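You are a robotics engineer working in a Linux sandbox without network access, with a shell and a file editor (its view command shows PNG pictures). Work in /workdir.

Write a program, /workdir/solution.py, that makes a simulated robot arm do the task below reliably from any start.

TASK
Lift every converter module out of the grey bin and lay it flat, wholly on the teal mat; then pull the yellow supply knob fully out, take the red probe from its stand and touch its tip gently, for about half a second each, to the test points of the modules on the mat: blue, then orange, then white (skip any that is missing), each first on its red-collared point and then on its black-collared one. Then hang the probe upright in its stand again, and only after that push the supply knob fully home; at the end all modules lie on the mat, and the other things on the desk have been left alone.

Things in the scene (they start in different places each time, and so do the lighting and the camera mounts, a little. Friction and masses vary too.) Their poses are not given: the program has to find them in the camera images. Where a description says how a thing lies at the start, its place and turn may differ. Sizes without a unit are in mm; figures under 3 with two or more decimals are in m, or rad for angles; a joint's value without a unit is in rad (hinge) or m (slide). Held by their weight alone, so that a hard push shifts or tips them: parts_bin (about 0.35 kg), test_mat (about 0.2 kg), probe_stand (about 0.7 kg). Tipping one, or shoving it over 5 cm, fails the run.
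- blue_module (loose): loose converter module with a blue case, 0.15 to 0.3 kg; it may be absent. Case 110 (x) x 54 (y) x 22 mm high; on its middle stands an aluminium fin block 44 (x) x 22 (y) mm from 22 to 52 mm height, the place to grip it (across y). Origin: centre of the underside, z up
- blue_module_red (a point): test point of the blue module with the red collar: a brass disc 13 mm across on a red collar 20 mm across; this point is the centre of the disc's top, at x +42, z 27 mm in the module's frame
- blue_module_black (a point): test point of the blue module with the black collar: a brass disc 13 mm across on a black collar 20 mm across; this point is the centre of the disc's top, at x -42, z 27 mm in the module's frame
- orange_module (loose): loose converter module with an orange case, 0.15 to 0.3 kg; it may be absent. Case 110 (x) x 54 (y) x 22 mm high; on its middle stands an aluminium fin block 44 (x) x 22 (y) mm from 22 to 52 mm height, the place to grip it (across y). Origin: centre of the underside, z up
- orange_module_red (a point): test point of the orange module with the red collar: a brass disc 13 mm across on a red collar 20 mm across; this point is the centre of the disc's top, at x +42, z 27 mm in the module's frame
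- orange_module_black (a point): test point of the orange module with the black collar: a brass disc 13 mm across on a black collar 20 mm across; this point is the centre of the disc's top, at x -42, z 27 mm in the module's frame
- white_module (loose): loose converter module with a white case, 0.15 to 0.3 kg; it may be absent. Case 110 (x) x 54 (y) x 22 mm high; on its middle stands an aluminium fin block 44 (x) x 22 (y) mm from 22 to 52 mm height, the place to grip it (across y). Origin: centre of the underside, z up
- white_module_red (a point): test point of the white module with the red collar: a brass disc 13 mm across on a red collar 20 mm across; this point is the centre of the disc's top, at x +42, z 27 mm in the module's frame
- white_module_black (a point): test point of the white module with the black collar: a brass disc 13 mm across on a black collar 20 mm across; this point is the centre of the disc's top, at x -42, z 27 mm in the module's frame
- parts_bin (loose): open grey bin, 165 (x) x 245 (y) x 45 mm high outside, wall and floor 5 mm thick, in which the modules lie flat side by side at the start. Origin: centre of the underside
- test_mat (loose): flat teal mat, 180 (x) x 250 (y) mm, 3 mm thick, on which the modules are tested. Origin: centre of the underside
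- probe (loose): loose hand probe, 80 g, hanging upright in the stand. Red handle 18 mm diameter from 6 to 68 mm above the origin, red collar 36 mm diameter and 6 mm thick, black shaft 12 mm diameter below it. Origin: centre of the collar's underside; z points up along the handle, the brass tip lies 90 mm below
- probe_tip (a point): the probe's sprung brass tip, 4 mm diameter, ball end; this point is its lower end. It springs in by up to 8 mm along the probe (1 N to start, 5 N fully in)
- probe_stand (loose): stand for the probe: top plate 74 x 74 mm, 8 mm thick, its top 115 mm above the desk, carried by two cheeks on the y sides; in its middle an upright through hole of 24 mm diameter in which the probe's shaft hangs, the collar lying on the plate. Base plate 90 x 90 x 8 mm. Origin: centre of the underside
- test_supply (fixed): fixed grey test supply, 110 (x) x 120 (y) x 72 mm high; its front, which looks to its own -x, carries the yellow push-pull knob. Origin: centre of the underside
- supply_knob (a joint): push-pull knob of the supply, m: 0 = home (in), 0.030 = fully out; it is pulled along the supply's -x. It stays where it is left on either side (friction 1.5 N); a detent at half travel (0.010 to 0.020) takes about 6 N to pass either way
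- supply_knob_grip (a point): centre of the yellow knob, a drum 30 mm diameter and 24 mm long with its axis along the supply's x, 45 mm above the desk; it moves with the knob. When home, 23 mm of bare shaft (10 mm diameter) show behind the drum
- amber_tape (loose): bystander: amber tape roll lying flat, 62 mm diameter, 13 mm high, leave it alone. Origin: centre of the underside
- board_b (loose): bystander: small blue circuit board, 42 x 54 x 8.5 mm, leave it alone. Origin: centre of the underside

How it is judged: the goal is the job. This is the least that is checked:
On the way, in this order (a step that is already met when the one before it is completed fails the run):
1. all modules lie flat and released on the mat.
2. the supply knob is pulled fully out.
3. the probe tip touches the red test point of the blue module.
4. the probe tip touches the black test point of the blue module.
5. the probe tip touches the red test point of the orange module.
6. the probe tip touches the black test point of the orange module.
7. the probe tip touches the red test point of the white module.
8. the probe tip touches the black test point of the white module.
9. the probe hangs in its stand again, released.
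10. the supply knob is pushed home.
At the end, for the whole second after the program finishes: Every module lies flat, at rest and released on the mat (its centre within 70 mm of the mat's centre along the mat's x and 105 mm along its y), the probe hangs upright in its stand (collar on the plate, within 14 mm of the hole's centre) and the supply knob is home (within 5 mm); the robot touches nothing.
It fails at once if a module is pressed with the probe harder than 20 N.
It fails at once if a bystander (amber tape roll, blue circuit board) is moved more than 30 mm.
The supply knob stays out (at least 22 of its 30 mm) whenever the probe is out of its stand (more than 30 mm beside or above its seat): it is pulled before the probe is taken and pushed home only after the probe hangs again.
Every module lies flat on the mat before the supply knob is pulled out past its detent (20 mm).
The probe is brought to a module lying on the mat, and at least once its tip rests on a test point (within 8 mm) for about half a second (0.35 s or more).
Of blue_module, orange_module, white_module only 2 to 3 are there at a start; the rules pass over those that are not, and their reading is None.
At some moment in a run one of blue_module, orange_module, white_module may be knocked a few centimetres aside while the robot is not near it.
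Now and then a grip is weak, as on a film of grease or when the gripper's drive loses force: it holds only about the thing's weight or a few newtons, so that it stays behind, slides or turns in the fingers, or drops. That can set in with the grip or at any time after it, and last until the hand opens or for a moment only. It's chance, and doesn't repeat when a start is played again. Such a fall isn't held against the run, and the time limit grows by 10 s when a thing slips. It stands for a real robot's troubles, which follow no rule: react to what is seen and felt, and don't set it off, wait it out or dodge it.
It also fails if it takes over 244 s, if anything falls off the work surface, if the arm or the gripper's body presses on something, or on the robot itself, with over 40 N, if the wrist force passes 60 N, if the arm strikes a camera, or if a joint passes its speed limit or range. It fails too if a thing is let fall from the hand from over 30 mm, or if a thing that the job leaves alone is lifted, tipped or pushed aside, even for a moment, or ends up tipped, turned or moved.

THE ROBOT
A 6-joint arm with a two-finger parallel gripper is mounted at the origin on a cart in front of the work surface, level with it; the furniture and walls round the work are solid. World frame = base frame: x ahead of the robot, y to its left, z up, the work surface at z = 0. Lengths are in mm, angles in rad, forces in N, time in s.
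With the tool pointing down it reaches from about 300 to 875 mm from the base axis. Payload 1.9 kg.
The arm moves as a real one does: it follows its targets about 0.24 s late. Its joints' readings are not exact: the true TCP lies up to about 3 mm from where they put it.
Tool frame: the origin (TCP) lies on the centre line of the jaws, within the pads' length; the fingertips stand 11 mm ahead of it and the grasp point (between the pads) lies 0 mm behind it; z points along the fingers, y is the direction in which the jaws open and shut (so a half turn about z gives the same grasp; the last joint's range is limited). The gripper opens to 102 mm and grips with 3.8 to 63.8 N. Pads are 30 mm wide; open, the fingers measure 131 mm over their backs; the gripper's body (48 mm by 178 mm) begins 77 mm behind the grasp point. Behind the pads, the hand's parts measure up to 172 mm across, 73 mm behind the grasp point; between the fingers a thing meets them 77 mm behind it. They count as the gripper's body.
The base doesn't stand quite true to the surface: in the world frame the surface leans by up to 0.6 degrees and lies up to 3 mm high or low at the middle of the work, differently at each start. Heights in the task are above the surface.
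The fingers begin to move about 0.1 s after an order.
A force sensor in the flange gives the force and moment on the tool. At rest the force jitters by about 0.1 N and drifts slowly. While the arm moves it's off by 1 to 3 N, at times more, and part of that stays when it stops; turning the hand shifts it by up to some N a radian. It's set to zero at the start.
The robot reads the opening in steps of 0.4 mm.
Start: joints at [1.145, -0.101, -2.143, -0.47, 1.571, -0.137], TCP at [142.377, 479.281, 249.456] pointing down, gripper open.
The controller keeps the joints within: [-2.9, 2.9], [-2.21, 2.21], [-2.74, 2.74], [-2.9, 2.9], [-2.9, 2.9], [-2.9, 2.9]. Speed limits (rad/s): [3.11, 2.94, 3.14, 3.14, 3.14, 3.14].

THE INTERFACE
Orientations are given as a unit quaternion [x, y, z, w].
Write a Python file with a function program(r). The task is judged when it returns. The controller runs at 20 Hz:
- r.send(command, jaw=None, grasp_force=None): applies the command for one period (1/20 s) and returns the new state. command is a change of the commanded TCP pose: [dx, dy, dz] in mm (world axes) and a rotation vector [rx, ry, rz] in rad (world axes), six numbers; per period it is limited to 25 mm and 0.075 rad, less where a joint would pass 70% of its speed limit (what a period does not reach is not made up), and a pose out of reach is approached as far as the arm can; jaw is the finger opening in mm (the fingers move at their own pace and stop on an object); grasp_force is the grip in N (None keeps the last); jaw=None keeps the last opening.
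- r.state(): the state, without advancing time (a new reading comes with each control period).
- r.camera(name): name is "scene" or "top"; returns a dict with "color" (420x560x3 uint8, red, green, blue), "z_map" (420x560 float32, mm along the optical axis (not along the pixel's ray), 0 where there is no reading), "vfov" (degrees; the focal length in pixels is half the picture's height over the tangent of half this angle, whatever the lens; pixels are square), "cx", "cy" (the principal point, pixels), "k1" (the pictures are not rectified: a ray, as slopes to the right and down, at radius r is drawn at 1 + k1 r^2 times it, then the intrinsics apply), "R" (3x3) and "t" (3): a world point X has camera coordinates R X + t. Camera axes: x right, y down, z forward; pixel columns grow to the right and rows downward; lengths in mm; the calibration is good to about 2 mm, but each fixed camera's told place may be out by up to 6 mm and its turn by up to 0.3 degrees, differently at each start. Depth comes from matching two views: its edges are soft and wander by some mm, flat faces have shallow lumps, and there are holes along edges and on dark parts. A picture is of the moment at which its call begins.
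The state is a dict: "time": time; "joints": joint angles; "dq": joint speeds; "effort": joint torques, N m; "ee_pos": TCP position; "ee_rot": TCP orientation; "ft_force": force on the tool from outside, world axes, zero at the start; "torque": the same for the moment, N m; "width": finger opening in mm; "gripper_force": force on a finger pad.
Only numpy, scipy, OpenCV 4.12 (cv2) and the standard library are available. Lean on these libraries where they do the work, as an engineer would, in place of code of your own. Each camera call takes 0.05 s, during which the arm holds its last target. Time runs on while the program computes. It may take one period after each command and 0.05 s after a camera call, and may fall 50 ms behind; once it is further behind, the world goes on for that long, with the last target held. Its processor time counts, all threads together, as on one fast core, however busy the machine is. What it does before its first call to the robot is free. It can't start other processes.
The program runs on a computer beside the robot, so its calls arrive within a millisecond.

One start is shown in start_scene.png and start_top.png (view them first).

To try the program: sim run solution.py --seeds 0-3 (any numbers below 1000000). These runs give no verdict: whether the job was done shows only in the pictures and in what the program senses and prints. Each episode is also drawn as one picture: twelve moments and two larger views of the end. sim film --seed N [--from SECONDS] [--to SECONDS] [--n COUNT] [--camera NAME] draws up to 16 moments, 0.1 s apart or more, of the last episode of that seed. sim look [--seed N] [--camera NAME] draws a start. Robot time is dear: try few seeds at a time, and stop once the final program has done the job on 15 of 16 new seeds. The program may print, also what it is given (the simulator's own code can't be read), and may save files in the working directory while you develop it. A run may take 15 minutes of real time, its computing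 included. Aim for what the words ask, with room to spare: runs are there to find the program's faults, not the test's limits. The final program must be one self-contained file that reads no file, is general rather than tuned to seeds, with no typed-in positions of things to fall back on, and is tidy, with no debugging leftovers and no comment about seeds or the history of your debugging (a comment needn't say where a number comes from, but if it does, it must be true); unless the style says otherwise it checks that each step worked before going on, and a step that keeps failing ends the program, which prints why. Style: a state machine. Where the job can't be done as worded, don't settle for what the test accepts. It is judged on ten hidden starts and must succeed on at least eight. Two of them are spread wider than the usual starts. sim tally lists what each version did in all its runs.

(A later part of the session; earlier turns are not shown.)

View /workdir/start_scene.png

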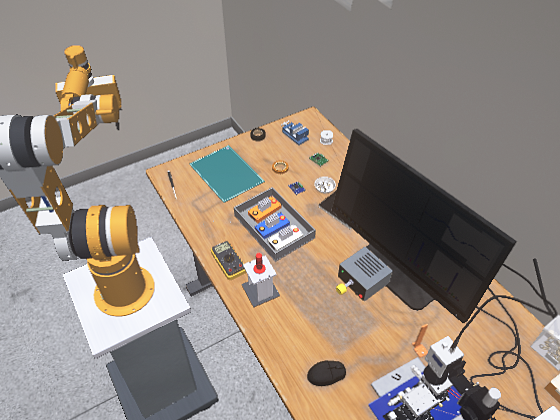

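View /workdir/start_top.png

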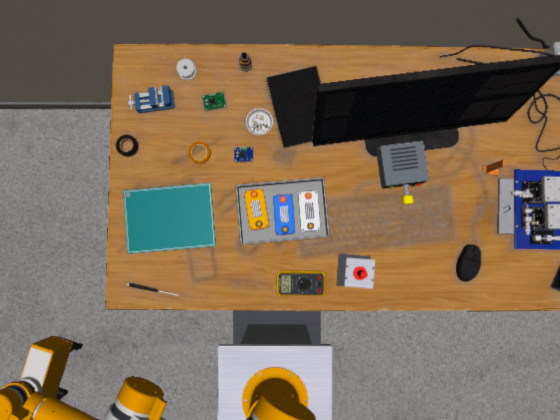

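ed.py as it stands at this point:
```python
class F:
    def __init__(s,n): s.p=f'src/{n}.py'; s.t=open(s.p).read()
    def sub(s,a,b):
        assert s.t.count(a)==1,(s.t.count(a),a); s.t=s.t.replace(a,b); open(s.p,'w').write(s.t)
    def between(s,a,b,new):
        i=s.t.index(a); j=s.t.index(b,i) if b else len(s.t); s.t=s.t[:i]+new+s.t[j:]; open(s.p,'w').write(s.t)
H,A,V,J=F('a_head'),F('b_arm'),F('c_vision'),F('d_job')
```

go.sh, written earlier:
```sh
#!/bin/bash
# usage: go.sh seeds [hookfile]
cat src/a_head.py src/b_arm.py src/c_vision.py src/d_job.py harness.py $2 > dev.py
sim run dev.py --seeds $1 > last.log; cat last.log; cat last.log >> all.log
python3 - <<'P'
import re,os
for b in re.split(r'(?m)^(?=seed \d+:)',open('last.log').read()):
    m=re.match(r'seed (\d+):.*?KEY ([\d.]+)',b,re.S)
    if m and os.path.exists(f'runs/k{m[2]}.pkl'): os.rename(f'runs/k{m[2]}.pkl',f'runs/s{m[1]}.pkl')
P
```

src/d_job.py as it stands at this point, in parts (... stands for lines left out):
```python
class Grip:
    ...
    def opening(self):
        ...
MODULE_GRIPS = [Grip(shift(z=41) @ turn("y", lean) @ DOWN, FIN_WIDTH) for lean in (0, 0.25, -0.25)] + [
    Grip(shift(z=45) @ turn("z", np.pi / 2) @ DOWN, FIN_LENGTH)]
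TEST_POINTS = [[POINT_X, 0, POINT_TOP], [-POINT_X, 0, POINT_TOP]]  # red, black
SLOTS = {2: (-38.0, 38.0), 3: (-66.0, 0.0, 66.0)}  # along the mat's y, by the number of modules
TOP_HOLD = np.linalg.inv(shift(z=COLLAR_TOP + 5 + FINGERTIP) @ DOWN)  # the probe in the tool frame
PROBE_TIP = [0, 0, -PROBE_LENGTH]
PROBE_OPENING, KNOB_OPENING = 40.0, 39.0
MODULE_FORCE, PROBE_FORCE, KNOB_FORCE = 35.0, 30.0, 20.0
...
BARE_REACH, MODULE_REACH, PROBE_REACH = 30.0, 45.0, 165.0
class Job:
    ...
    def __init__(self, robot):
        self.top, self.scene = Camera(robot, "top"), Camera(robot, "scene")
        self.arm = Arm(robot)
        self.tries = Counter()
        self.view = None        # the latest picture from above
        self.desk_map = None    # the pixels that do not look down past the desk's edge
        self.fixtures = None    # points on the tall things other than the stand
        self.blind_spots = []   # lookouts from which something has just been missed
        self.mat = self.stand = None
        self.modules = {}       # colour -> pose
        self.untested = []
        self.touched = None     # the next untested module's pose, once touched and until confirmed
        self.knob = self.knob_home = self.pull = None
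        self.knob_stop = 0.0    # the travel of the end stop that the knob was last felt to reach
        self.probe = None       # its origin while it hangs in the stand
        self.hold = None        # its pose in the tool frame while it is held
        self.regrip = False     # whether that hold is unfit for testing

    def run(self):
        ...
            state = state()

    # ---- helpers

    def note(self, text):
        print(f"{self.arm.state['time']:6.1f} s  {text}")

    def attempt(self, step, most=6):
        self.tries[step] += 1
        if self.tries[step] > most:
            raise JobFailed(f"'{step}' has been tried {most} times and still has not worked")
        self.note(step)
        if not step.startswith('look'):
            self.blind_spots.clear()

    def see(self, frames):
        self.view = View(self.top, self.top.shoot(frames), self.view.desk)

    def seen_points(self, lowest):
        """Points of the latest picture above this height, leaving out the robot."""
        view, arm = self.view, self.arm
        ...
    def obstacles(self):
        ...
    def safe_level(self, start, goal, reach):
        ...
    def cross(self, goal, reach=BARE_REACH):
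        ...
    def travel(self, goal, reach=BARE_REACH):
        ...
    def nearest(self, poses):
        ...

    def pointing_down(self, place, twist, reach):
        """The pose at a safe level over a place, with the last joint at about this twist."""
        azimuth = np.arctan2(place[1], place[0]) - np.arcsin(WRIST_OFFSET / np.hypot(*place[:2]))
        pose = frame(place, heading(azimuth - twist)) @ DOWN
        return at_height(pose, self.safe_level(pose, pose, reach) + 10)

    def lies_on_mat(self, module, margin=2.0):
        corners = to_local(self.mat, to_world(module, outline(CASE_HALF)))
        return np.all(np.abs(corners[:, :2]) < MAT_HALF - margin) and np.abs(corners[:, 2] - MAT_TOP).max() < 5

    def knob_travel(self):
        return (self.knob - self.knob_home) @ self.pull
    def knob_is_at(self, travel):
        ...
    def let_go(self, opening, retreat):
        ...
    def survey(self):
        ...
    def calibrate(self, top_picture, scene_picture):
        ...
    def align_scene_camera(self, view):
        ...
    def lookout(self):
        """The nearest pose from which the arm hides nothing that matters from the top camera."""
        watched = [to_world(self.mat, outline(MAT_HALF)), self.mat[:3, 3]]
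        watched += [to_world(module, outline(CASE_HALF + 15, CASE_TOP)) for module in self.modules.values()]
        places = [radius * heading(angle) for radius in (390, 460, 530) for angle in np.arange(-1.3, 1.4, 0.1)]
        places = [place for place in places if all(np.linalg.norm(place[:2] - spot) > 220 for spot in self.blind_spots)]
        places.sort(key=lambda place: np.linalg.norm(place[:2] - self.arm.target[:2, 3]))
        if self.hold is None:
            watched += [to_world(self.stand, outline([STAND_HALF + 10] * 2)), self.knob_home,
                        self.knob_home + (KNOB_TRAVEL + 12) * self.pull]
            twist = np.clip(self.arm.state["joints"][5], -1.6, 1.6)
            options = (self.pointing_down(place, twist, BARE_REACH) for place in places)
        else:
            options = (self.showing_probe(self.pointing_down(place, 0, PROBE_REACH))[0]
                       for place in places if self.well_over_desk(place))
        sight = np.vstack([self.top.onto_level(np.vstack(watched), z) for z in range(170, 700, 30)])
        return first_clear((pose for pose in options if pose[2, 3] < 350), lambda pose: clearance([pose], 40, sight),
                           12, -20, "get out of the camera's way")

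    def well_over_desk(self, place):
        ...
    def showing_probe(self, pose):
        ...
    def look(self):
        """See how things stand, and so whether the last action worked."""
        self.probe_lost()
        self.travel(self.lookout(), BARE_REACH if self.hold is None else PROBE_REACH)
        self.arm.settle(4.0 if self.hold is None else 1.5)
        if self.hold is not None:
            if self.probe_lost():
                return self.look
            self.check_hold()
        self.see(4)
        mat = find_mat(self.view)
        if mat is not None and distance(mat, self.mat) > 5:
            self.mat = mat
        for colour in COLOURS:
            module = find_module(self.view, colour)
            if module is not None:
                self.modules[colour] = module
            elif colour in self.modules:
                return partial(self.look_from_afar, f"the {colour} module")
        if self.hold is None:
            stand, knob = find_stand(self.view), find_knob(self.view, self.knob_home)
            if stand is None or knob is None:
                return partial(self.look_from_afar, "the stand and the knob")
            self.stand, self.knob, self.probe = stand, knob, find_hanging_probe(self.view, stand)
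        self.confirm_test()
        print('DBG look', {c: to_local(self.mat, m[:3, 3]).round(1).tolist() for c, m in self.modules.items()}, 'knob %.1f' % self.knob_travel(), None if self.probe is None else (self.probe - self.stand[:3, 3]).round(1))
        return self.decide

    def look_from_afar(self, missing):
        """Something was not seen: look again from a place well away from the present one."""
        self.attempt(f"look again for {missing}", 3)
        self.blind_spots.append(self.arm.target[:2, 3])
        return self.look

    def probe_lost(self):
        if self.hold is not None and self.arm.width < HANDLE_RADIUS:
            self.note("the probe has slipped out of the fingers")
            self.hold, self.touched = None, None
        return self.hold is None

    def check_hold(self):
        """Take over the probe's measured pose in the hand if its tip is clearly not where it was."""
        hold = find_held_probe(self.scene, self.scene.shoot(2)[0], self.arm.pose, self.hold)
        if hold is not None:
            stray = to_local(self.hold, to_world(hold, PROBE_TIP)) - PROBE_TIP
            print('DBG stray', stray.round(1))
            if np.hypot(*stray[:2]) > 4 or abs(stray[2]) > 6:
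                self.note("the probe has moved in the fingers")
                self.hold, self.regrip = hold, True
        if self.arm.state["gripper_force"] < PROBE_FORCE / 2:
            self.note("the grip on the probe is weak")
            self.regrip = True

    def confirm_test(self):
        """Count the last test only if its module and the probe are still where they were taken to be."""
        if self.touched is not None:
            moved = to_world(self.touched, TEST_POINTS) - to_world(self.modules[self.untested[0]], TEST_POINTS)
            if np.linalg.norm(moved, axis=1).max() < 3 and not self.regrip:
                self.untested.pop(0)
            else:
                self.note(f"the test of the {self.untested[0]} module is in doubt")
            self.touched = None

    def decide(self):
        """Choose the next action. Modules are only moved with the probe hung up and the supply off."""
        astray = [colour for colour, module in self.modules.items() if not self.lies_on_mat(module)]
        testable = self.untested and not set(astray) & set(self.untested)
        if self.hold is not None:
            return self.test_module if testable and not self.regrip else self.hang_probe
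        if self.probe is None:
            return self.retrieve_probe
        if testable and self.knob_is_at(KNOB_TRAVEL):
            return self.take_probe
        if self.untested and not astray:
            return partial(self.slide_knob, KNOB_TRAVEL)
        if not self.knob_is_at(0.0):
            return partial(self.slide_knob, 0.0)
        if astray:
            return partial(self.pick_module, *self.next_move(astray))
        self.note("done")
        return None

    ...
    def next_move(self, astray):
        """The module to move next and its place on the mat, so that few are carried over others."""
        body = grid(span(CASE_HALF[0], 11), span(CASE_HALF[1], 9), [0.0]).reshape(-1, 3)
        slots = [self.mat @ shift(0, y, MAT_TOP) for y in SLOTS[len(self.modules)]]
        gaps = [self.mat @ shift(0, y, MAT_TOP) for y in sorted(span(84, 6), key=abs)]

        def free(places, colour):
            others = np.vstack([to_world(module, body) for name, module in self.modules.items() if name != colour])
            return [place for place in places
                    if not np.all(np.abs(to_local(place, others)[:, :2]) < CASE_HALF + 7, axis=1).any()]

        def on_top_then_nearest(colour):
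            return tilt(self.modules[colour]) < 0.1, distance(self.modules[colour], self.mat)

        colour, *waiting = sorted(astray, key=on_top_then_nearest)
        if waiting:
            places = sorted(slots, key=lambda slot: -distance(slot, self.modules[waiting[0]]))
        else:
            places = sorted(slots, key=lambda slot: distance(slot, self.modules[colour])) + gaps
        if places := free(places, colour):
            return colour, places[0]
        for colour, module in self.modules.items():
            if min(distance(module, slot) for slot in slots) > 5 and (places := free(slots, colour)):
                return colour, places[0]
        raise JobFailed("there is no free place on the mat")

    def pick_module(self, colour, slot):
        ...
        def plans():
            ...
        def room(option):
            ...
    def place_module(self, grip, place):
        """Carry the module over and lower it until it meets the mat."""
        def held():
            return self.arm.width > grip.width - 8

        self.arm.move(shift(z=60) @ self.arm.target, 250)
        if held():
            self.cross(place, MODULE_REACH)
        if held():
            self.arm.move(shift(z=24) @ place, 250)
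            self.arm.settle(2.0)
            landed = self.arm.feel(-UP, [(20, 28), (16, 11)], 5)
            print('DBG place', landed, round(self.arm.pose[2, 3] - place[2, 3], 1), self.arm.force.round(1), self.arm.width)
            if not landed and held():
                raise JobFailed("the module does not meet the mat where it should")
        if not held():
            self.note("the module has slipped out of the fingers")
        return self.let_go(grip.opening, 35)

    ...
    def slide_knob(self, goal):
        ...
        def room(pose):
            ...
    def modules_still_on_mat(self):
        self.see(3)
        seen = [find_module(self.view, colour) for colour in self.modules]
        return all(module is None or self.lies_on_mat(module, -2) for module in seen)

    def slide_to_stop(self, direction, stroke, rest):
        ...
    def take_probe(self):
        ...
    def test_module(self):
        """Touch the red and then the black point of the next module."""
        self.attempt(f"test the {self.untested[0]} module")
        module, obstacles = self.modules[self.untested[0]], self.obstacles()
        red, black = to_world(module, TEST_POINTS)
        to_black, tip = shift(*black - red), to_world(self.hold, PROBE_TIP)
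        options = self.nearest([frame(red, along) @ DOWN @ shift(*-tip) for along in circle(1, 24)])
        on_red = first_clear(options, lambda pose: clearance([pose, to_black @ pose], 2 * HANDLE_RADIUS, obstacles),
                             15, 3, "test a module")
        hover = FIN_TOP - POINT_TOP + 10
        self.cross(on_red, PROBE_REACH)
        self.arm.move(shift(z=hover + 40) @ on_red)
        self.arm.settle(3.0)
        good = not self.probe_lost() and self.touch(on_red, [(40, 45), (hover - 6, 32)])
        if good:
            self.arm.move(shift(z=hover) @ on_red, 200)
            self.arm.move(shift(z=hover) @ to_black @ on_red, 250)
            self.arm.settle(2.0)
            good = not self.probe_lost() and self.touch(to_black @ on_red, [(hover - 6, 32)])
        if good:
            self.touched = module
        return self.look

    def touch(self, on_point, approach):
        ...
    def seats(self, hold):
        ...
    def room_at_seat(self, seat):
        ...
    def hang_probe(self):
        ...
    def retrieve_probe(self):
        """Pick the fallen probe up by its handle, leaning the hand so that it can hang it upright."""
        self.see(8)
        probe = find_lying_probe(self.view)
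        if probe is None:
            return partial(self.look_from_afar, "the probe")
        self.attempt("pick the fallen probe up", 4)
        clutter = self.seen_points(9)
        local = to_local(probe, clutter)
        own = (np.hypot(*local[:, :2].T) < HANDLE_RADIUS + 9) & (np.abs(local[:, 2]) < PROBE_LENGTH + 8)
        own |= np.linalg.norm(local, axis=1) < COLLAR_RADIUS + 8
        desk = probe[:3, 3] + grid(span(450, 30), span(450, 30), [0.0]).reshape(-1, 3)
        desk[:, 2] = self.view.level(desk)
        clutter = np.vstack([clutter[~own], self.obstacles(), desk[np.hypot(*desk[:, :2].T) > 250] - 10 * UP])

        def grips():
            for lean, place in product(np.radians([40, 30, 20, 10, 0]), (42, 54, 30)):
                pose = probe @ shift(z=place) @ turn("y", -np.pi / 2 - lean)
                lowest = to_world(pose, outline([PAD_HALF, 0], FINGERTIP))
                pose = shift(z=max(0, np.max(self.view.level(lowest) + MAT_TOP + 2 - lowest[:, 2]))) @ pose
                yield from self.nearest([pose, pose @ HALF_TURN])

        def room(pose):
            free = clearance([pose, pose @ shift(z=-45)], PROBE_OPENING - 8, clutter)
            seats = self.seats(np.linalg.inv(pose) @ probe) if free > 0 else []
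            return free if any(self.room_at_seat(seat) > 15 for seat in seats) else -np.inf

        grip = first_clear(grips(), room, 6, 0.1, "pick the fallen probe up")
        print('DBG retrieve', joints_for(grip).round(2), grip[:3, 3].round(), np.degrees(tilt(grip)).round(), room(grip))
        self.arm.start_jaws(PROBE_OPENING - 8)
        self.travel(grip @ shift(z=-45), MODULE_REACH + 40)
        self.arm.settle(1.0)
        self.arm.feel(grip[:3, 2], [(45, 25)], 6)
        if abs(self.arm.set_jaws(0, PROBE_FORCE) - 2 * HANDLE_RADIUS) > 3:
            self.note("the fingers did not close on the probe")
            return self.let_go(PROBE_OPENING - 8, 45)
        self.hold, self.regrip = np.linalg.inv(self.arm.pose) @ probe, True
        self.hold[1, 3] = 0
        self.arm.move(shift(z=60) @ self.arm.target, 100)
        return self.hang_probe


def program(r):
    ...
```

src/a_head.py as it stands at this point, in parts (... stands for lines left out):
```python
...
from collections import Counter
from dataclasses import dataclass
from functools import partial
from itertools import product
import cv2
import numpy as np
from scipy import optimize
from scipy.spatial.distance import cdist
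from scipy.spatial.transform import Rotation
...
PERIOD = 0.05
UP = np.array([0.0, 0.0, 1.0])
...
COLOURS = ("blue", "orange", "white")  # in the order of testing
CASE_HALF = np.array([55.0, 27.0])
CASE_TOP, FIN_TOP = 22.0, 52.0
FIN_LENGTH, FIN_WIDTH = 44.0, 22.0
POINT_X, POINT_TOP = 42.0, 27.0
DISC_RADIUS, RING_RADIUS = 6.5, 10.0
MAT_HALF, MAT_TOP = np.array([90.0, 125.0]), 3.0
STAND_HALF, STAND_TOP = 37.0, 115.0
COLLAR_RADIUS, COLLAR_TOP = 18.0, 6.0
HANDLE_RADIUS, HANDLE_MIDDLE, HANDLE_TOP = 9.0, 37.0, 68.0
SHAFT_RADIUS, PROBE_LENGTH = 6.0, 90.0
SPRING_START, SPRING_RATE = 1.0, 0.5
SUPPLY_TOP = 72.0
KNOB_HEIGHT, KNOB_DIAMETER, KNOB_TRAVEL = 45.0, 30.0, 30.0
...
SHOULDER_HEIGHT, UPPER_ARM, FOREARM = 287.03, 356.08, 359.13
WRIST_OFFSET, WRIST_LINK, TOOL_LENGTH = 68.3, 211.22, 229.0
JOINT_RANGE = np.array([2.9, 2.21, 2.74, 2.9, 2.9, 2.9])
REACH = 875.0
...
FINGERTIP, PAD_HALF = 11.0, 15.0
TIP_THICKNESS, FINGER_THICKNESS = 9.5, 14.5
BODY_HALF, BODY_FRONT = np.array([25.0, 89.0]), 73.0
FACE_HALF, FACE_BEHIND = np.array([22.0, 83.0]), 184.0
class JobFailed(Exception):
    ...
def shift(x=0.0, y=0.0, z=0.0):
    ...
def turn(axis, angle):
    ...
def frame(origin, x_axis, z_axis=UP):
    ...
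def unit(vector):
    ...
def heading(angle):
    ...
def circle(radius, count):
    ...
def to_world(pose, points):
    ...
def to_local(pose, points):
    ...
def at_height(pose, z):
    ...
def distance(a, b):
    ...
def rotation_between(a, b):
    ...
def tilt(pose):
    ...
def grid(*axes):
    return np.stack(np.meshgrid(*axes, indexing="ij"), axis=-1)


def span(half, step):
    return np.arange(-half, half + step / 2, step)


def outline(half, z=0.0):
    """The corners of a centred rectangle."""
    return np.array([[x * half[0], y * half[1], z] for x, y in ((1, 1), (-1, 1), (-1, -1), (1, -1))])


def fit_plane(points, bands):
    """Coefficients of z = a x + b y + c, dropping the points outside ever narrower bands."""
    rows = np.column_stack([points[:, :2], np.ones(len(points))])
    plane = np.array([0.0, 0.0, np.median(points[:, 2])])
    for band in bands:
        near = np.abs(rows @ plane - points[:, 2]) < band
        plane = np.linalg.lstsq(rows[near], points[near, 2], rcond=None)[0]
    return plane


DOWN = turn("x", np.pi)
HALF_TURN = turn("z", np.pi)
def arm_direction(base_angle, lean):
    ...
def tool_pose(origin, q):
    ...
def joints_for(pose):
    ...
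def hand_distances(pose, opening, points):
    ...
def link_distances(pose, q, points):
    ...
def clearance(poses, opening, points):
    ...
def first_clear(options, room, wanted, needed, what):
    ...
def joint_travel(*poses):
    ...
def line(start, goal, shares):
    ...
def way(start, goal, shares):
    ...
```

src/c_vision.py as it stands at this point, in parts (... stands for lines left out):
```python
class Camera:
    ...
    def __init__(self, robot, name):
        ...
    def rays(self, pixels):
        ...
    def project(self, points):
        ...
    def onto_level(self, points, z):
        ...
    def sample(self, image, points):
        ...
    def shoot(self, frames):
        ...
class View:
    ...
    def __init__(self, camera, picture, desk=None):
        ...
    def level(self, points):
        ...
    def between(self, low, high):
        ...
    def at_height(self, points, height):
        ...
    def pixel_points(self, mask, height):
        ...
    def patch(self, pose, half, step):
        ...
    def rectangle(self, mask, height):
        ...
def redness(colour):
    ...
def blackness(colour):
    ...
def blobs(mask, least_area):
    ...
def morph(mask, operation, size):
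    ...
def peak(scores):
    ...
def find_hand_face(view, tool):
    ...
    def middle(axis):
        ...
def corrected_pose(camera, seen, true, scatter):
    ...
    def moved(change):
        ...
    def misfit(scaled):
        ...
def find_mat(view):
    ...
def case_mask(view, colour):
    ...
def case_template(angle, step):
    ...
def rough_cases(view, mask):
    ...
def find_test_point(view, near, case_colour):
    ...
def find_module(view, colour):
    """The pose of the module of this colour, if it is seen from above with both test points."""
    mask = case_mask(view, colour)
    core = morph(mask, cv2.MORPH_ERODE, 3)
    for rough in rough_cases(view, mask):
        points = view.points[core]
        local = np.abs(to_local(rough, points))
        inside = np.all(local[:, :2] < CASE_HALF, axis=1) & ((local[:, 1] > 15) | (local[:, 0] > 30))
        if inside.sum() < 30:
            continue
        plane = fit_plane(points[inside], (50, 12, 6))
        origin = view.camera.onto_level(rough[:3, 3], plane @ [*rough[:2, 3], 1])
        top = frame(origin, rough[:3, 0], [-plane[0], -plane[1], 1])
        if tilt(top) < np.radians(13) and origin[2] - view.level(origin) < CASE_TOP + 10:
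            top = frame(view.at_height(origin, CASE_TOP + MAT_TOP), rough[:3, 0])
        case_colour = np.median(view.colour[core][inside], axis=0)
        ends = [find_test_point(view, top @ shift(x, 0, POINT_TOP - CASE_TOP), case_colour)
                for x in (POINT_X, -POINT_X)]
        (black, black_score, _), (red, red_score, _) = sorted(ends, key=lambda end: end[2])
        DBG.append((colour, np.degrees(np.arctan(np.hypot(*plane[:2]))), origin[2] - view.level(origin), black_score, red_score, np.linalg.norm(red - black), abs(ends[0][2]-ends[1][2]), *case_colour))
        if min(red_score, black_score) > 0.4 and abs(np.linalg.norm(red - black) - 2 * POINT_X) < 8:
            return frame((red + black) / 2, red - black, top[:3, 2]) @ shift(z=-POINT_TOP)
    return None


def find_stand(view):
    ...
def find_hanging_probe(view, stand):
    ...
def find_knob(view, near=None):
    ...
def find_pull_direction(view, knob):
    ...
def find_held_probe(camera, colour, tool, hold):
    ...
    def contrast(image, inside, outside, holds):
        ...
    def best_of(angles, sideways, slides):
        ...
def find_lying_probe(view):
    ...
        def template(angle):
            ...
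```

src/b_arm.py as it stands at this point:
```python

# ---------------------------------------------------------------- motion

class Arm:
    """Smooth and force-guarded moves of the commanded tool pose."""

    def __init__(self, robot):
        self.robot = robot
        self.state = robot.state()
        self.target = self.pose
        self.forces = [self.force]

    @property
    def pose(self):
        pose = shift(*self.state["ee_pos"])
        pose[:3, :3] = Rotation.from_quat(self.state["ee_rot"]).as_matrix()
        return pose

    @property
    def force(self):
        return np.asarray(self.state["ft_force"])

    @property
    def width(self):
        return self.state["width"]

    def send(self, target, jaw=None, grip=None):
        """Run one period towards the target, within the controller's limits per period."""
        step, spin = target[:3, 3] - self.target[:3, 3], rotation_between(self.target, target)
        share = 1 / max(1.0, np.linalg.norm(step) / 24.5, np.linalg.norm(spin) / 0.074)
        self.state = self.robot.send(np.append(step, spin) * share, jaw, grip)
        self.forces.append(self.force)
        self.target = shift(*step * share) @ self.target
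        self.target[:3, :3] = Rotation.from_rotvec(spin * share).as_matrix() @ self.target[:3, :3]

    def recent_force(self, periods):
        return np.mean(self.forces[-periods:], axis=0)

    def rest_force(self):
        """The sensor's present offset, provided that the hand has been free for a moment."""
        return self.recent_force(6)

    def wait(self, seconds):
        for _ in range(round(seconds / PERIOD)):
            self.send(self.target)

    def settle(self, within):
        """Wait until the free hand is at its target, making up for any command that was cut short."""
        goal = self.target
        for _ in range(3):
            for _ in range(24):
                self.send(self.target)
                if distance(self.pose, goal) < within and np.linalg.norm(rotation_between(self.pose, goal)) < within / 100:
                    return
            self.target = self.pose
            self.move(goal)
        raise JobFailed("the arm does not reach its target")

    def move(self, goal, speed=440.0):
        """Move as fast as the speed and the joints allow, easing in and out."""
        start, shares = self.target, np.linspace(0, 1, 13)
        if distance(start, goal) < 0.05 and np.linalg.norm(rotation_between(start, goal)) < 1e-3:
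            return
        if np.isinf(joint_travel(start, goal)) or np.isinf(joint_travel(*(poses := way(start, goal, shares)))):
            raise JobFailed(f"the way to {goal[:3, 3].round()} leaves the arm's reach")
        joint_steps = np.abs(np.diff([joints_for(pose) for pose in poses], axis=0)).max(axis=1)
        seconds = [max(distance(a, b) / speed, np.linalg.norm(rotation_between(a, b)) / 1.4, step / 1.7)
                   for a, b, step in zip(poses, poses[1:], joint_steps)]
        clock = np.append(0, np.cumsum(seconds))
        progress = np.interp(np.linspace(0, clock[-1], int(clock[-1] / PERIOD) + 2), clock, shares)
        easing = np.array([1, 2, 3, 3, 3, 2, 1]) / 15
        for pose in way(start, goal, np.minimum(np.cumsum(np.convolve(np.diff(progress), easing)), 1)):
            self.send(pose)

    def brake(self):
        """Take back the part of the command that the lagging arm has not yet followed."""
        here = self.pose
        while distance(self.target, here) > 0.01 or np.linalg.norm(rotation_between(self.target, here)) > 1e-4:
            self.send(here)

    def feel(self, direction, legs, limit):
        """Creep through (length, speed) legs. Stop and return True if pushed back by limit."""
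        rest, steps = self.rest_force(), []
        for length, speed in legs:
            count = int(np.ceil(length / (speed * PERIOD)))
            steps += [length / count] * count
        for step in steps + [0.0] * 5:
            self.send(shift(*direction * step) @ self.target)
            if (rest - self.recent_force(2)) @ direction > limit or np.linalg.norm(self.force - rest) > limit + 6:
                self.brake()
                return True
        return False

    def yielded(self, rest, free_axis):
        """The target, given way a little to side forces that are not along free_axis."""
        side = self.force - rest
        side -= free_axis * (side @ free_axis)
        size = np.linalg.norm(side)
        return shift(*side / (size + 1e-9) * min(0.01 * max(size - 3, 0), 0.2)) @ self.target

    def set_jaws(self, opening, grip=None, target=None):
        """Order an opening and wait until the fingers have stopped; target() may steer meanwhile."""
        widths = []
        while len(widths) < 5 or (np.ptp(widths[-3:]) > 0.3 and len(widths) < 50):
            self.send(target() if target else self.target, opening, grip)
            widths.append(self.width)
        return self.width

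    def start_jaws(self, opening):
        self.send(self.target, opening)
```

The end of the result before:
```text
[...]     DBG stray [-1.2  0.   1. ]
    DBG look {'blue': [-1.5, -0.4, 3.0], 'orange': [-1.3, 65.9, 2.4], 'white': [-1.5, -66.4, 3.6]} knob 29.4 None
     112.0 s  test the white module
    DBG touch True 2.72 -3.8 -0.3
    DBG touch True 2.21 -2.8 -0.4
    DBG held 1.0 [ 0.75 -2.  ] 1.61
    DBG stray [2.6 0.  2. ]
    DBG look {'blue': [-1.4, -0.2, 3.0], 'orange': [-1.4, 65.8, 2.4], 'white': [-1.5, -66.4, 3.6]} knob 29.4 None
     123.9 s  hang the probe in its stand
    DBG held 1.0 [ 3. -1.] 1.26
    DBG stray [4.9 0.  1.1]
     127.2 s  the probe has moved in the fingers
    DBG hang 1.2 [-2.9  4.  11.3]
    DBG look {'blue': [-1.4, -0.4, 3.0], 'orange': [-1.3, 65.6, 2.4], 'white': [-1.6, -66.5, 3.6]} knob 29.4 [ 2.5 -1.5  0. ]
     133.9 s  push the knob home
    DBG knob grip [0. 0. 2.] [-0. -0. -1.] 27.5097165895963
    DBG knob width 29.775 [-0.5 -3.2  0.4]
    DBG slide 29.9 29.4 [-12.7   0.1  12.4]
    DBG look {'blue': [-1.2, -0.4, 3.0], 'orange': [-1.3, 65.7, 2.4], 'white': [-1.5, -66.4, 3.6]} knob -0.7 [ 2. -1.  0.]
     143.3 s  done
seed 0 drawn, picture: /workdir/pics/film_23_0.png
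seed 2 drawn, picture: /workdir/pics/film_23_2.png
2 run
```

```bash
cd /workdir; python3 - <<'E'
from ed import *
J.between("    def check_hold(self):","    def decide(self)",'''    def check_hold(self):
        """Take over the probe's measured pose in the hand if it has clearly turned or slid down."""
        hold = find_held_probe(self.scene, self.scene.shoot(2)[0], self.arm.pose, self.hold)
        if hold is not None:
            turned = np.linalg.norm(rotation_between(self.hold, hold))
            if self.regrip or turned > np.radians(2.5) or to_local(self.hold, hold[:3, 3])[2] < -6:
                self.note("the probe is not held as it was gripped")
                self.hold, self.regrip = hold, True
        if self.arm.state["gripper_force"] < PROBE_FORCE / 2:
            self.note("the grip on the probe is weak")
            self.regrip = True

    def confirm_test(self):
        """Count the last test only if it felt right and both the module and the probe have stayed put."""
        if self.last_test is None:
            return
        (module, felt_right), self.last_test = self.last_test, None
        moved = to_world(module, TEST_POINTS) - to_world(self.modules[self.untested[0]], TEST_POINTS)
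        if np.linalg.norm(moved, axis=1).max() > 3:
            self.note(f"the {self.untested[0]} module has moved")
        elif felt_right and not self.regrip:
            self.untested.pop(0)
        else:
            self.regrip = True

''')
J.sub("        self.touched = None     # the next untested module's pose, once touched and until confirmed","        self.last_test = None   # until confirmed: the pose of the module tested, and whether it felt right")
J.sub("self.hold, self.touched = None, None","self.hold = self.last_test = None")
J.sub("        if good:\n            self.touched = module\n","        if self.hold is not None:\n            self.last_test = module, good\n")
E
python3 - <<'E'
exec(open('lib1.py').read())
d=run(2); ims=[]
for n,st,c in d['shots']:
    if n=='top' and 43<st['time']<54:
        cam=Camera(Fake({n:[c]}),n); cam.pose=d['top']; v=View(cam,cam.shoot(1),d['desk']); m=find_mat(v)
        print(st['time'],{k:None if (p:=find_module(v,k)) is None else p[:2,3] for k in COLOURS}); ims.append(c['color'][...,::-1])
cv2.imwrite('a.png',np.hstack(ims))
E
cat > hook_scan.py <<'E'
def HOOK(job):
    def test():
        arm=job.arm; module=job.modules[job.untested[0]]; red,black=to_world(module,TEST_POINTS); tip=to_world(job.hold,PROBE_TIP)
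        on=job.nearest([frame(red,a)@DOWN@shift(*-tip) for a in circle(1,24)])[0]
        job.cross(on,PROBE_REACH)
        for ax in (0,1):
            out=[]
            for o in (-11,-9.5,-8,-6.5,-5,0,5,6.5,8,9.5,11):
                p=shift(*module[:3,ax]*o)@on
                arm.move(shift(z=3)@p); arm.settle(0.4); rest=arm.rest_force()
                arm.move(shift(z=-6)@p,25); arm.settle(0.8); arm.wait(0.4)
                out.append(round((arm.recent_force(8)-rest)[2],1)); arm.move(shift(z=3)@p)
            print('SCAN',ax,np.array(out))
        raise JobFailed('scan done')
    job.test_module=test
E
./go.sh 5,9 hook_scan.py | grep -v 'DBG look'
```

View /workdir/a.png

```text
44.025 {'blue': array([539.79, -17.78]), 'orange': array([531.24, -83.06]), 'white': array([548.21,  47.77])}
48.6 {'blue': array([539.88, -17.63]), 'orange': array([531.19, -83.16]), 'white': array([520.57,  80.13])}
53.2 {'blue': array([540.08, -17.87]), 'orange': array([531.21, -83.06]), 'white': array([520.82,  80.15])}
seed 5: ran (110.87 s, 0.12 s of it while the program computed)
  peaks (forces smoothed over 0.04 s; joint_speed as a share of its limit): {'wrist_N': 22.32, 'joint_speed': 0.39}
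  printed:
    KEY 1391.535
       0.1 s  survey the desk
       0.1 s  calibrate the cameras
    DBG cal [[2.4, -1.1, -4.4], [0.1, -1.1, -4.5], [-1.2, -0.4, -5.0]] [[0.5, -0.4, 0.1], [-0.2, 0.1, -0.1], [-0.3, 0.3, -0.6]]
    DBG scene [([-3.2, 1.7, -11.1], [0.0, 1.3, -1.0]), ([-2.4, -0.2, -9.0], [0.1, -0.8, -0.2])]
      10.6 s  move the blue module to the mat
    DBG place True -1.3 [ 1.5 -2.8  8.9] 21.835
      21.5 s  move the white module to the mat
    DBG place True -1.9 [ 1.8 -1.8  7.9] 21.835
      32.8 s  pull the knob out
    DBG knob grip [0. 0. 2.] [-0. -0. -1.] 23.042283142874158
    DBG knob width 29.775 [-1.4  3.5  2.4]
    DBG slide 27.7 30.0 [ 16.3  -3.7 -11.2]
      44.3 s  take the probe
    DBG held 0.4 [ 0.75 -1.  ] 1.8
    SCAN 0 [1.  2.2 2.5 3.  2.5 2.9 4.1 3.6 2.9 3.5 0.6]
    SCAN 1 [0.8 0.1 0.8 0.4 1.3 2.3 3.6 3.7 3.5 4.4 3.7]
    Stopped: scan done
seed 9: ran (144.23 s, 0.28 s of it while the program computed)
  peaks (forces smoothed over 0.04 s; joint_speed as a share of its limit): {'wrist_N': 23.83, 'joint_speed': 0.4}
  printed:
    KEY 1392.405
       0.1 s  survey the desk
       0.1 s  calibrate the cameras
    DBG cal [[7.4, 0.2, -1.7], [5.6, 0.0, -1.6], [4.0, 0.6, -1.5]] [[0.2, 0.0, -0.2], [0.0, -0.1, -0.2], [-0.2, 0.1, 0.2]]
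    DBG scene [([-3.9, 0.4, 5.2], [0.2, -1.4, 1.2]), ([-4.8, 2.6, 1.6], [-0.7, 1.1, -0.9])]
      11.5 s  move the blue module to the mat
      15.7 s  the module has slipped out of the fingers
      17.6 s  look again for the blue module
      18.9 s  move the blue module to the mat
    DBG place True -1.7 [-5.2 -3.3  7.5] 21.835
      29.7 s  move the orange module to the mat
    DBG place True -1.5 [-4.1 -2.3  7.7] 21.835
      41.3 s  pull the knob out
    DBG knob grip [0. 0. 2.] [-0.    0.17 -0.98] 13.655777333533255
    DBG knob width 29.775 [-2.4 12.3  4.6]
    DBG slide 29.7 29.8 [ 18.1  -3.3 -13.7]
      51.5 s  push the knob home
    DBG knob grip [0. 0. 2.] [-0.    0.17 -0.98] 13.66756222425334
    DBG knob width 29.775 [ 1.2 10.4  2.7]
    DBG slide 30.1 29.8 [-14.7  13.2  10.8]
      60.8 s  move the orange module to the mat
    DBG place True 0.4 [-4.8 -3.1  9.3] 21.835
      71.0 s  pull the knob out
    DBG knob grip [0. 0. 2.] [-0.    0.17 -0.98] 13.664391240934902
    DBG knob width 29.775 [-7.2 14.4 11.4]
    DBG slide 30.0 30.6 [ 15.6  -2.3 -13.4]
      81.2 s  take the probe
    DBG held -1.4 [0.75 0.  ] 1.73
    SCAN 0 [ 1.7  3.5  3.1  3.8  4.5  4.1  4.   4.4  3.4  1.7 -0.5]
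    SCAN 1 [1.5 1.7 2.6 3.3 3.5 4.6 4.5 4.1 4.4 2.5 2. ]
    Stopped: scan done
seed 5 drawn, picture: /workdir/pics/film_25_5.png
seed 9 drawn, picture: /workdir/pics/film_25_9.png
2 run
```

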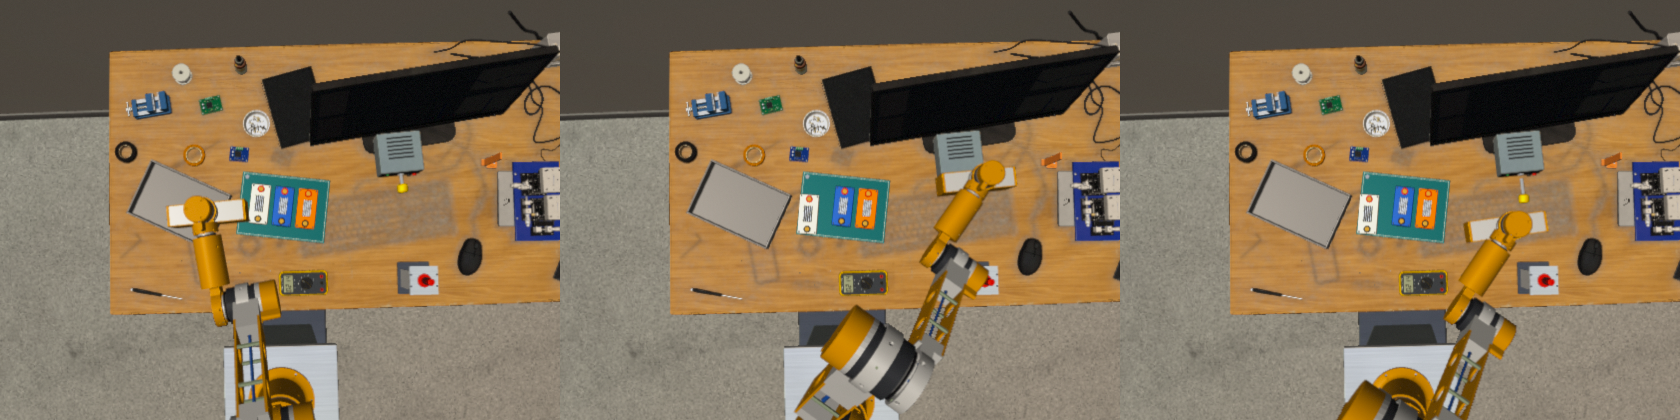

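```bash
cd /workdir; python3 - <<'E'
from ed import *
J.sub("def lies_on_mat(self, module, margin=2.0)","def lies_on_mat(self, module, margin)")
J.sub("        astray = [colour for colour, module in self.modules.items() if not self.lies_on_mat(module)]","        margin = 1.0 if self.knob_stop else 4.0\n        astray = [colour for colour, module in self.modules.items() if not self.lies_on_mat(module, margin)]")
J.sub("self.lies_on_mat(module, -2)","self.lies_on_mat(module, 2.5)")
E
python3 - <<'E'
exec(open('lib1.py').read())
d=run(9); ims=[]
for n,st,c in d['shots']:
    if n=='top' and 10<st['time']<20:
        cam=Camera(Fake({n:[c]}),n); cam.pose=d['top']; v=View(cam,cam.shoot(1),d['desk']); DBG.clear()
        print(st['time'],{k:None if (p:=find_module(v,k)) is None else p[:3,3] for k in COLOURS},[np.array(x[1:]) for x in DBG]); ims.append(cv2.resize(c['color'][120:330,100:450,::-1],None,fx=2,fy=2))
cv2.imwrite('b.png',np.hstack(ims[-3:]))
for c,j,st in d['log']:
    if 14.6<st['time']<16: print(round(st['time'],2),st['ee_pos'].round(),st['width'],round(st['gripper_force'],1))
E
cat > hook_scan.py <<'E'
def HOOK(job):
    def test():
        arm=job.arm; module=job.modules[job.untested[0]]; red,black=to_world(module,TEST_POINTS); tip=to_world(job.hold,PROBE_TIP)
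        on=job.nearest([frame(red,a)@DOWN@shift(*-tip) for a in circle(1,24)])[0]
        job.cross(on,PROBE_REACH); res={}
        for o in (5,7,9,11):
          for ax in (0,1):
            for sg in (-1,1):
                p=shift(*module[:3,ax]*o*sg)@on
                arm.move(shift(z=3)@p); arm.settle(0.4); arm.wait(.3); rest=arm.rest_force()
                arm.move(shift(z=-4)@p,25); arm.settle(0.8); arm.wait(0.4)
                res[ax,o*sg]=round((arm.recent_force(8)-rest)[2],1); arm.move(shift(z=3)@p)
        for ax in (0,1): print('SCAN',ax,[(k[1],float(res[k])) for k in sorted(res) if k[0]==ax])
        job.look(); print('moved',to_world(job.modules[job.untested[0]],TEST_POINTS)[0]-red)
        raise JobFailed('scan done')
    job.test_module=test
E
./go.sh 5 hook_scan.py | grep -v 'DBG look' | tail -8
```

View /workdir/b.png

```text
11.5167 {'blue': array([558.16, -37.72,   6.31]), 'orange': array([ 599.1 , -154.54,    6.44]), 'white': None} [array([  3.83,  21.26,   0.24,   0.45,  85.35,  77.19,  33.  ,  49.  , 133.  ]), array([  3.53,  26.35,   0.95,   0.96,  83.57, 104.64,  62.  , 124.  , 220.  ]), array([  9.31,  25.87,   0.85,   0.73,  83.51,  82.86, 227.  , 167.  ,  31.  ])]
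17.5667 {'blue': None, 'orange': array([ 599.18, -154.59,    6.45]), 'white': None} [array([  3.95,  20.77,   0.23,   0.46,  85.71,  76.58,  32.  ,  48.  , 131.  ]), array([  4.13,  25.78,   0.84,   0.71,  83.01,  81.37, 224.  , 165.  ,  30.  ])]
18.9167 {'blue': array([555.81, -38.17,   6.31]), 'orange': array([ 599.21, -154.47,    6.45]), 'white': None} [array([  4.63,  26.96,   0.94,   0.96,  83.62,  97.88,  62.  , 124.  , 220.  ]), array([  4.35,  25.99,   0.84,   0.73,  83.01,  82.19, 227.  , 167.  ,  31.  ])]
14.62 [558. -38.  53.] 34.936 0.0
14.67 [558. -38.  51.] 34.936 0.0
14.72 [558. -38.  50.] 34.936 0.0
14.77 [558. -38.  49.] 34.936 0.0
14.82 [558. -38.  48.] 34.936 0.0
14.87 [558. -38.  48.] 34.936 0.0
14.92 [558. -38.  48.] 34.936 0.0
14.97 [558. -38.  48.] 28.584 0.0
15.02 [558. -38.  48.] 21.835 34.9
15.07 [558. -38.  48.] 21.835 34.9
15.12 [558. -38.  48.] 21.835 35.0
15.17 [558. -38.  48.] 21.835 35.0
15.22 [558. -38.  48.] 21.835 12.6
15.27 [558. -38.  48.] 21.835 8.7
15.32 [558. -38.  48.] 21.835 8.3
15.37 [557. -38.  48.] 21.835 8.3
15.42 [557. -38.  51.] 21.835 8.3
15.47 [557. -38.  55.] 21.835 8.3
15.52 [557. -38.  62.] 21.835 8.3
15.57 [557. -38.  69.] 14.292 0.0
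15.62 [558. -38.  78.] 5.161 0.0
15.67 [558. -38.  86.] 1.588 0.0
15.72 [559. -38.  93.] 0.794 0.0
15.77 [559. -38.  98.] 0.397 0.0
15.82 [559. -38. 102.] 7.146 0.0
15.87 [559. -38. 104.] 19.056 0.0
15.92 [558. -38. 104.] 29.378 0.0
15.97 [558. -38. 105.] 32.951 0.0
    DBG held 0.4 [ 0.75 -1.  ] 1.8
    SCAN 0 [(-11, 1.8), (-9, 2.6), (-7, 3.2), (-5, 3.3), (5, 3.4), (7, 1.6), (9, 0.2), (11, 0.6)]
    SCAN 1 [(-11, 2.5), (-9, 1.3), (-7, 1.5), (-5, 2.1), (5, 3.5), (7, 1.9), (9, 0.5), (11, 0.3)]
    DBG held -0.7 [ 1.5 -2. ] 1.64
    moved [-2.15606852 -2.49279012 -0.0028102 ]
    Stopped: scan done
seed 5 drawn, picture: /workdir/pics/film_26_5.png
1 run
```

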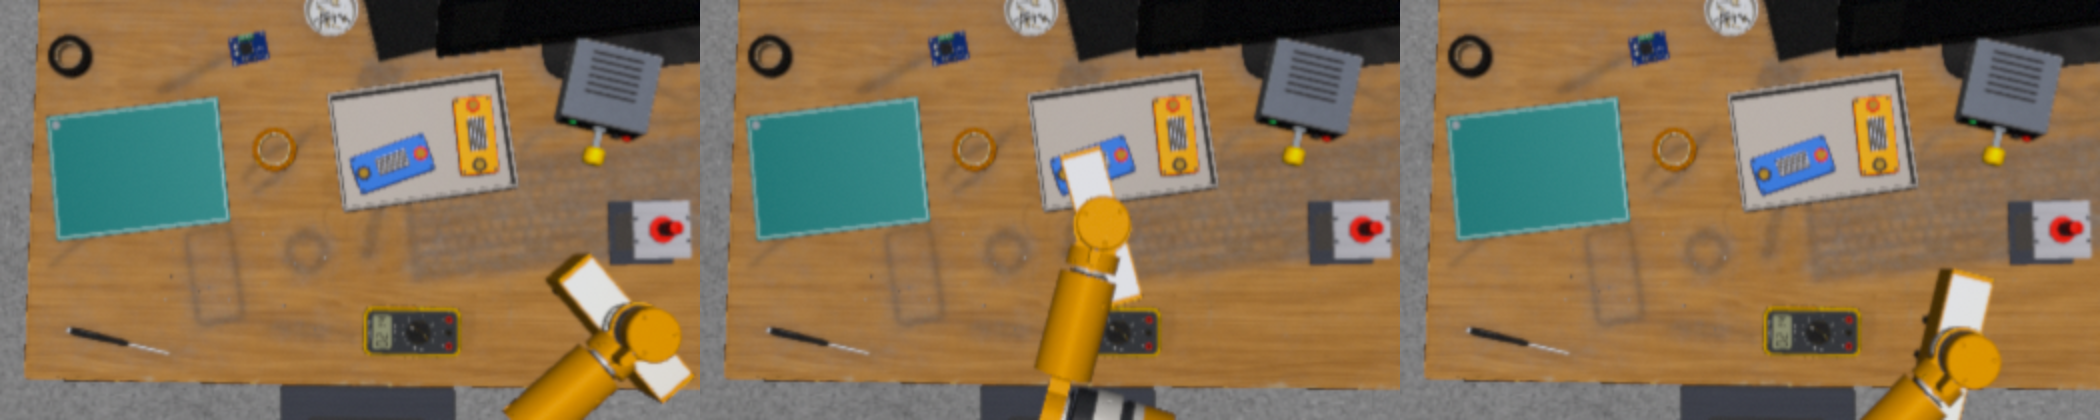

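```bash
cd /workdir; python3 - <<'E'
from ed import *
J.sub("""        watched = [to_world(self.mat, outline(MAT_HALF)), self.mat[:3, 3]]
        watched += [to_world(module, outline(CASE_HALF + 15, CASE_TOP)) for module in self.modules.values()]
""","""        watched = [to_world(self.mat, sheet(MAT_HALF, 45))]
        watched += [to_world(module, sheet(CASE_HALF + 15, 45)) for module in self.modules.values()]
        if self.fell_at is not None:
            watched += [to_world(self.fell_at, sheet([90, 90], 45))]
""")
J.sub("to_world(self.stand, outline([STAND_HALF + 10] * 2))","to_world(self.stand, sheet([STAND_HALF + 10] * 2, 45))")
J.sub("        body = grid(span(CASE_HALF[0], 11), span(CASE_HALF[1], 9), [0.0]).reshape(-1, 3)\n","        body = sheet(CASE_HALF, 10)\n")
J.sub("grid(span(450, 30), span(450, 30), [0.0]).reshape(-1, 3)","sheet([450, 450], 30)")
J.sub("        self.mat = self.stand = None\n","        self.fell_at = None     # where the hand was when something last slipped out of it\n        self.mat = self.stand = None\n")
H.sub("def fit_plane(",'''def sheet(half, step):
    """Points that cover a centred rectangle, edges included."""
    axes = [np.linspace(-size, size, int(np.ceil(2 * size / step)) + 1) for size in half]
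    return grid(*axes, [0.0]).reshape(-1, 3)


def fit_plane(''')
H.sub('''def outline(half, z=0.0):''','''def outline(half, z=0.0):''')
V.sub("min(red_score, black_score) > 0.4","min(red_score, black_score) > 0.5")
A.sub("        self.forces.append(self.force)\n","        self.forces.append(self.force)\n        if self.state[\"gripper_force\"] > 1 and self.width > 12:\n            self.last_held_at = self.state[\"ee_pos\"]\n")
A.sub("        self.forces = [self.force]\n","        self.forces = [self.force]\n        self.last_held_at = None  # where the TCP was when the fingers last had something between them\n")
J.sub("        if self.fell_at is not None:\n            watched += [to_world(self.fell_at, sheet([90, 90], 45))]\n","        if self.dropped:\n            watched += [[*self.arm.last_held_at[:2], 0] + sheet([110, 110], 45)]\n")
J.sub("        self.fell_at = None     # where the hand was when something last slipped out of it\n","        self.dropped = False    # whether something has slipped out of the hand since the last action began\n")
J.between("    def attempt(self","    def see(self",'''    def count(self, step, most):
        self.tries[step] += 1
        if self.tries[step] > most:
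            raise JobFailed(f"'{step}' has been tried {most} times and still has not worked")
        self.note(step)

    def attempt(self, step, most=6):
        """Begin an action."""
        self.count(step, most)
        self.blind_spots, self.dropped = [], False

''')
J.sub('self.attempt(f"look again for {missing}", 3)','self.count(f"look again for {missing}", 4)')
J.sub("            self.hold = self.last_test = None\n","            self.hold, self.last_test, self.dropped = None, None, True\n")
J.sub('''            self.note("the module has slipped out of the fingers")\n''','''            self.note("the module has slipped out of the fingers")\n            self.dropped = True\n''')
E
cat > hook_pdrop.py <<'E'
def HOOK(job):
    rec=job.arm.robot; orig=rec.send; S={'n':None}; rng=np.random.default_rng(); frac=rng.uniform(0.1,1.0)
    def send(c,jaw=None,f=None):
        if S['n'] is None and job.hold is not None and job.tries['test the %s module'%job.untested[0]]:
            p=rec.st['ee_pos'][:2]; m=job.modules[job.untested[0]][:2,3]
            if np.linalg.norm(p-m)<50+(1-frac)*(np.linalg.norm(job.stand[:2,3]-m)-50): S['n']=0; print('INJECT drop',rec.st['time'],rec.st['ee_pos'].round())
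        if S['n'] is not None:
            S['n']+=1
            if S['n']==1: jaw=24
            if S['n']==7: jaw=0
        return orig(c,jaw,f)
    rec.send=send
    ot=job.test_module
    def test():
        if job.tries['pick the fallen probe up']: raise JobFailed('RECOVERED')
        return ot()
    job.test_module=test
E
./go.sh 3,10,13,15 hook_pdrop.py | grep -vE 'DBG (look|place|knob|slide|cal|scene)'
```

```text
seed 3: ran (80.57 s, 0.97 s of it while the program computed)
  peaks (forces smoothed over 0.04 s; joint_speed as a share of its limit): {'wrist_N': 23.78, 'joint_speed': 0.53}
  printed:
    KEY 1392.875
       0.1 s  survey the desk
       0.1 s  calibrate the cameras
      10.8 s  move the orange module to the mat
      22.5 s  move the white module to the mat
      33.1 s  pull the knob out
      42.4 s  take the probe
    DBG held 1.4 [-0.75 -2.  ] 1.76
      48.9 s  test the orange module
    INJECT drop 51.0583 [498. 143. 299.]
      52.2 s  the probe has slipped out of the fingers
    DBG lying 0.74 [566. 364.  23.] 115.0 [24. 25. 25. 25. 25. 26. 26. 27. 27. 27. 28. 27.] 0.08
      53.3 s  pick the fallen probe up
    DBG retrieve [ 0.59  0.79 -1.69 -0.87  1.3  -1.42] [559. 380.  24.] 16.0 0.32097530414433706
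      60.1 s  hang the probe in its stand
    DBG held 4.7 [-1.5 -4. ] 1.91
      64.5 s  the probe is not held as it was gripped
    DBG hang -0.2 [-1.9 -0.   9.4]
      72.5 s  take the probe
    DBG held 1.0 [-1.5  1. ] 1.64
    Stopped: RECOVERED
seed 10: ran (73.16 s, 0.06 s of it while the program computed)
  peaks (forces smoothed over 0.04 s; joint_speed as a share of its limit): {'wrist_N': 20.13, 'joint_speed': 0.5}
  printed:
    KEY 1406.999
       0.1 s  survey the desk
       0.1 s  calibrate the cameras
      11.3 s  move the white module to the mat
      16.0 s  the module has slipped out of the fingers
      18.1 s  move the white module to the mat
      28.3 s  move the blue module to the mat
      39.4 s  pull the knob out
      49.8 s  take the probe
    DBG held 0.0 [-0.75 -2.  ] 0.98
      56.1 s  test the blue module
    INJECT drop 57.0083 [ 413. -266.  309.]
      58.8 s  the probe has slipped out of the fingers
      59.9 s  look again for the probe
      61.7 s  look again for the probe
      64.6 s  look again for the probe
      69.5 s  look again for the probe
    Stopped: 'look again for the probe' has been tried 4 times and still has not worked
seed 13: ran (57.04 s, 0.49 s of it while the program computed)
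  peaks (forces smoothed over 0.04 s; joint_speed as a share of its limit): {'wrist_N': 18.25, 'joint_speed': 0.34}
  printed:
    KEY 1386.073
       0.1 s  survey the desk
       0.1 s  calibrate the cameras
      10.7 s  move the orange module to the mat
      21.6 s  move the blue module to the mat
      33.0 s  pull the knob out
      43.1 s  take the probe
    DBG held 0.0 [-2.25 -4.  ] 1.73
      50.0 s  test the blue module
    INJECT drop 51.125 [ 448. -191.  308.]
      53.4 s  the probe has slipped out of the fingers
    DBG lying 0.63 [579.  20.  30.] 65.0 [30. 31. 31. 31. 32. 32. 32. 32. 33. 33. 33. 33.] 0.07
      54.8 s  pick the fallen probe up
    Stopped: no room for the hand to pick the fallen probe up
seed 15: ran (86.16 s, 0.26 s of it while the program computed)
  peaks (forces smoothed over 0.04 s; joint_speed as a share of its limit): {'wrist_N': 19.73, 'joint_speed': 0.47}
  printed:
    KEY 1360.716
       0.1 s  survey the desk
       0.1 s  calibrate the cameras
      11.1 s  move the blue module to the mat
      24.2 s  move the white module to the mat
      36.2 s  move the white module to the mat
      45.8 s  pull the knob out
      56.3 s  take the probe
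    DBG held -0.6 [-0.75 -2.  ] 1.63
      62.6 s  test the blue module
    INJECT drop 63.8583 [ 506. -187.  298.]
      64.9 s  the probe has slipped out of the fingers
    DBG lying 0.84 [ 678. -118.   86.] 0.0 [ 75.  77.  79.  82.  83.  87.  91.  95.  99. 105. 106. 106.] 0.79
      66.1 s  pick the fallen probe up
    DBG retrieve [-0.27  0.66 -1.69 -0.75  1.56 -0.27] [ 673. -118.   82.] 2.0 11.687504047021818
      74.4 s  hang the probe in its stand
    DBG held 10.0 [ 3.75 -2.  ] 1.61
      78.0 s  the probe is not held as it was gripped
    DBG hang -1.2 [-2.  -1.1 10.3]
    Stopped: the way to [ 328. -325.  228.] leaves the arm's reach
seed 3 drawn, picture: /workdir/pics/film_30_3.png
seed 10 drawn, picture: /workdir/pics/film_30_10.png
seed 13 drawn, picture: /workdir/pics/film_30_13.png
seed 15 drawn, picture: /workdir/pics/film_30_15.png
4 run
```

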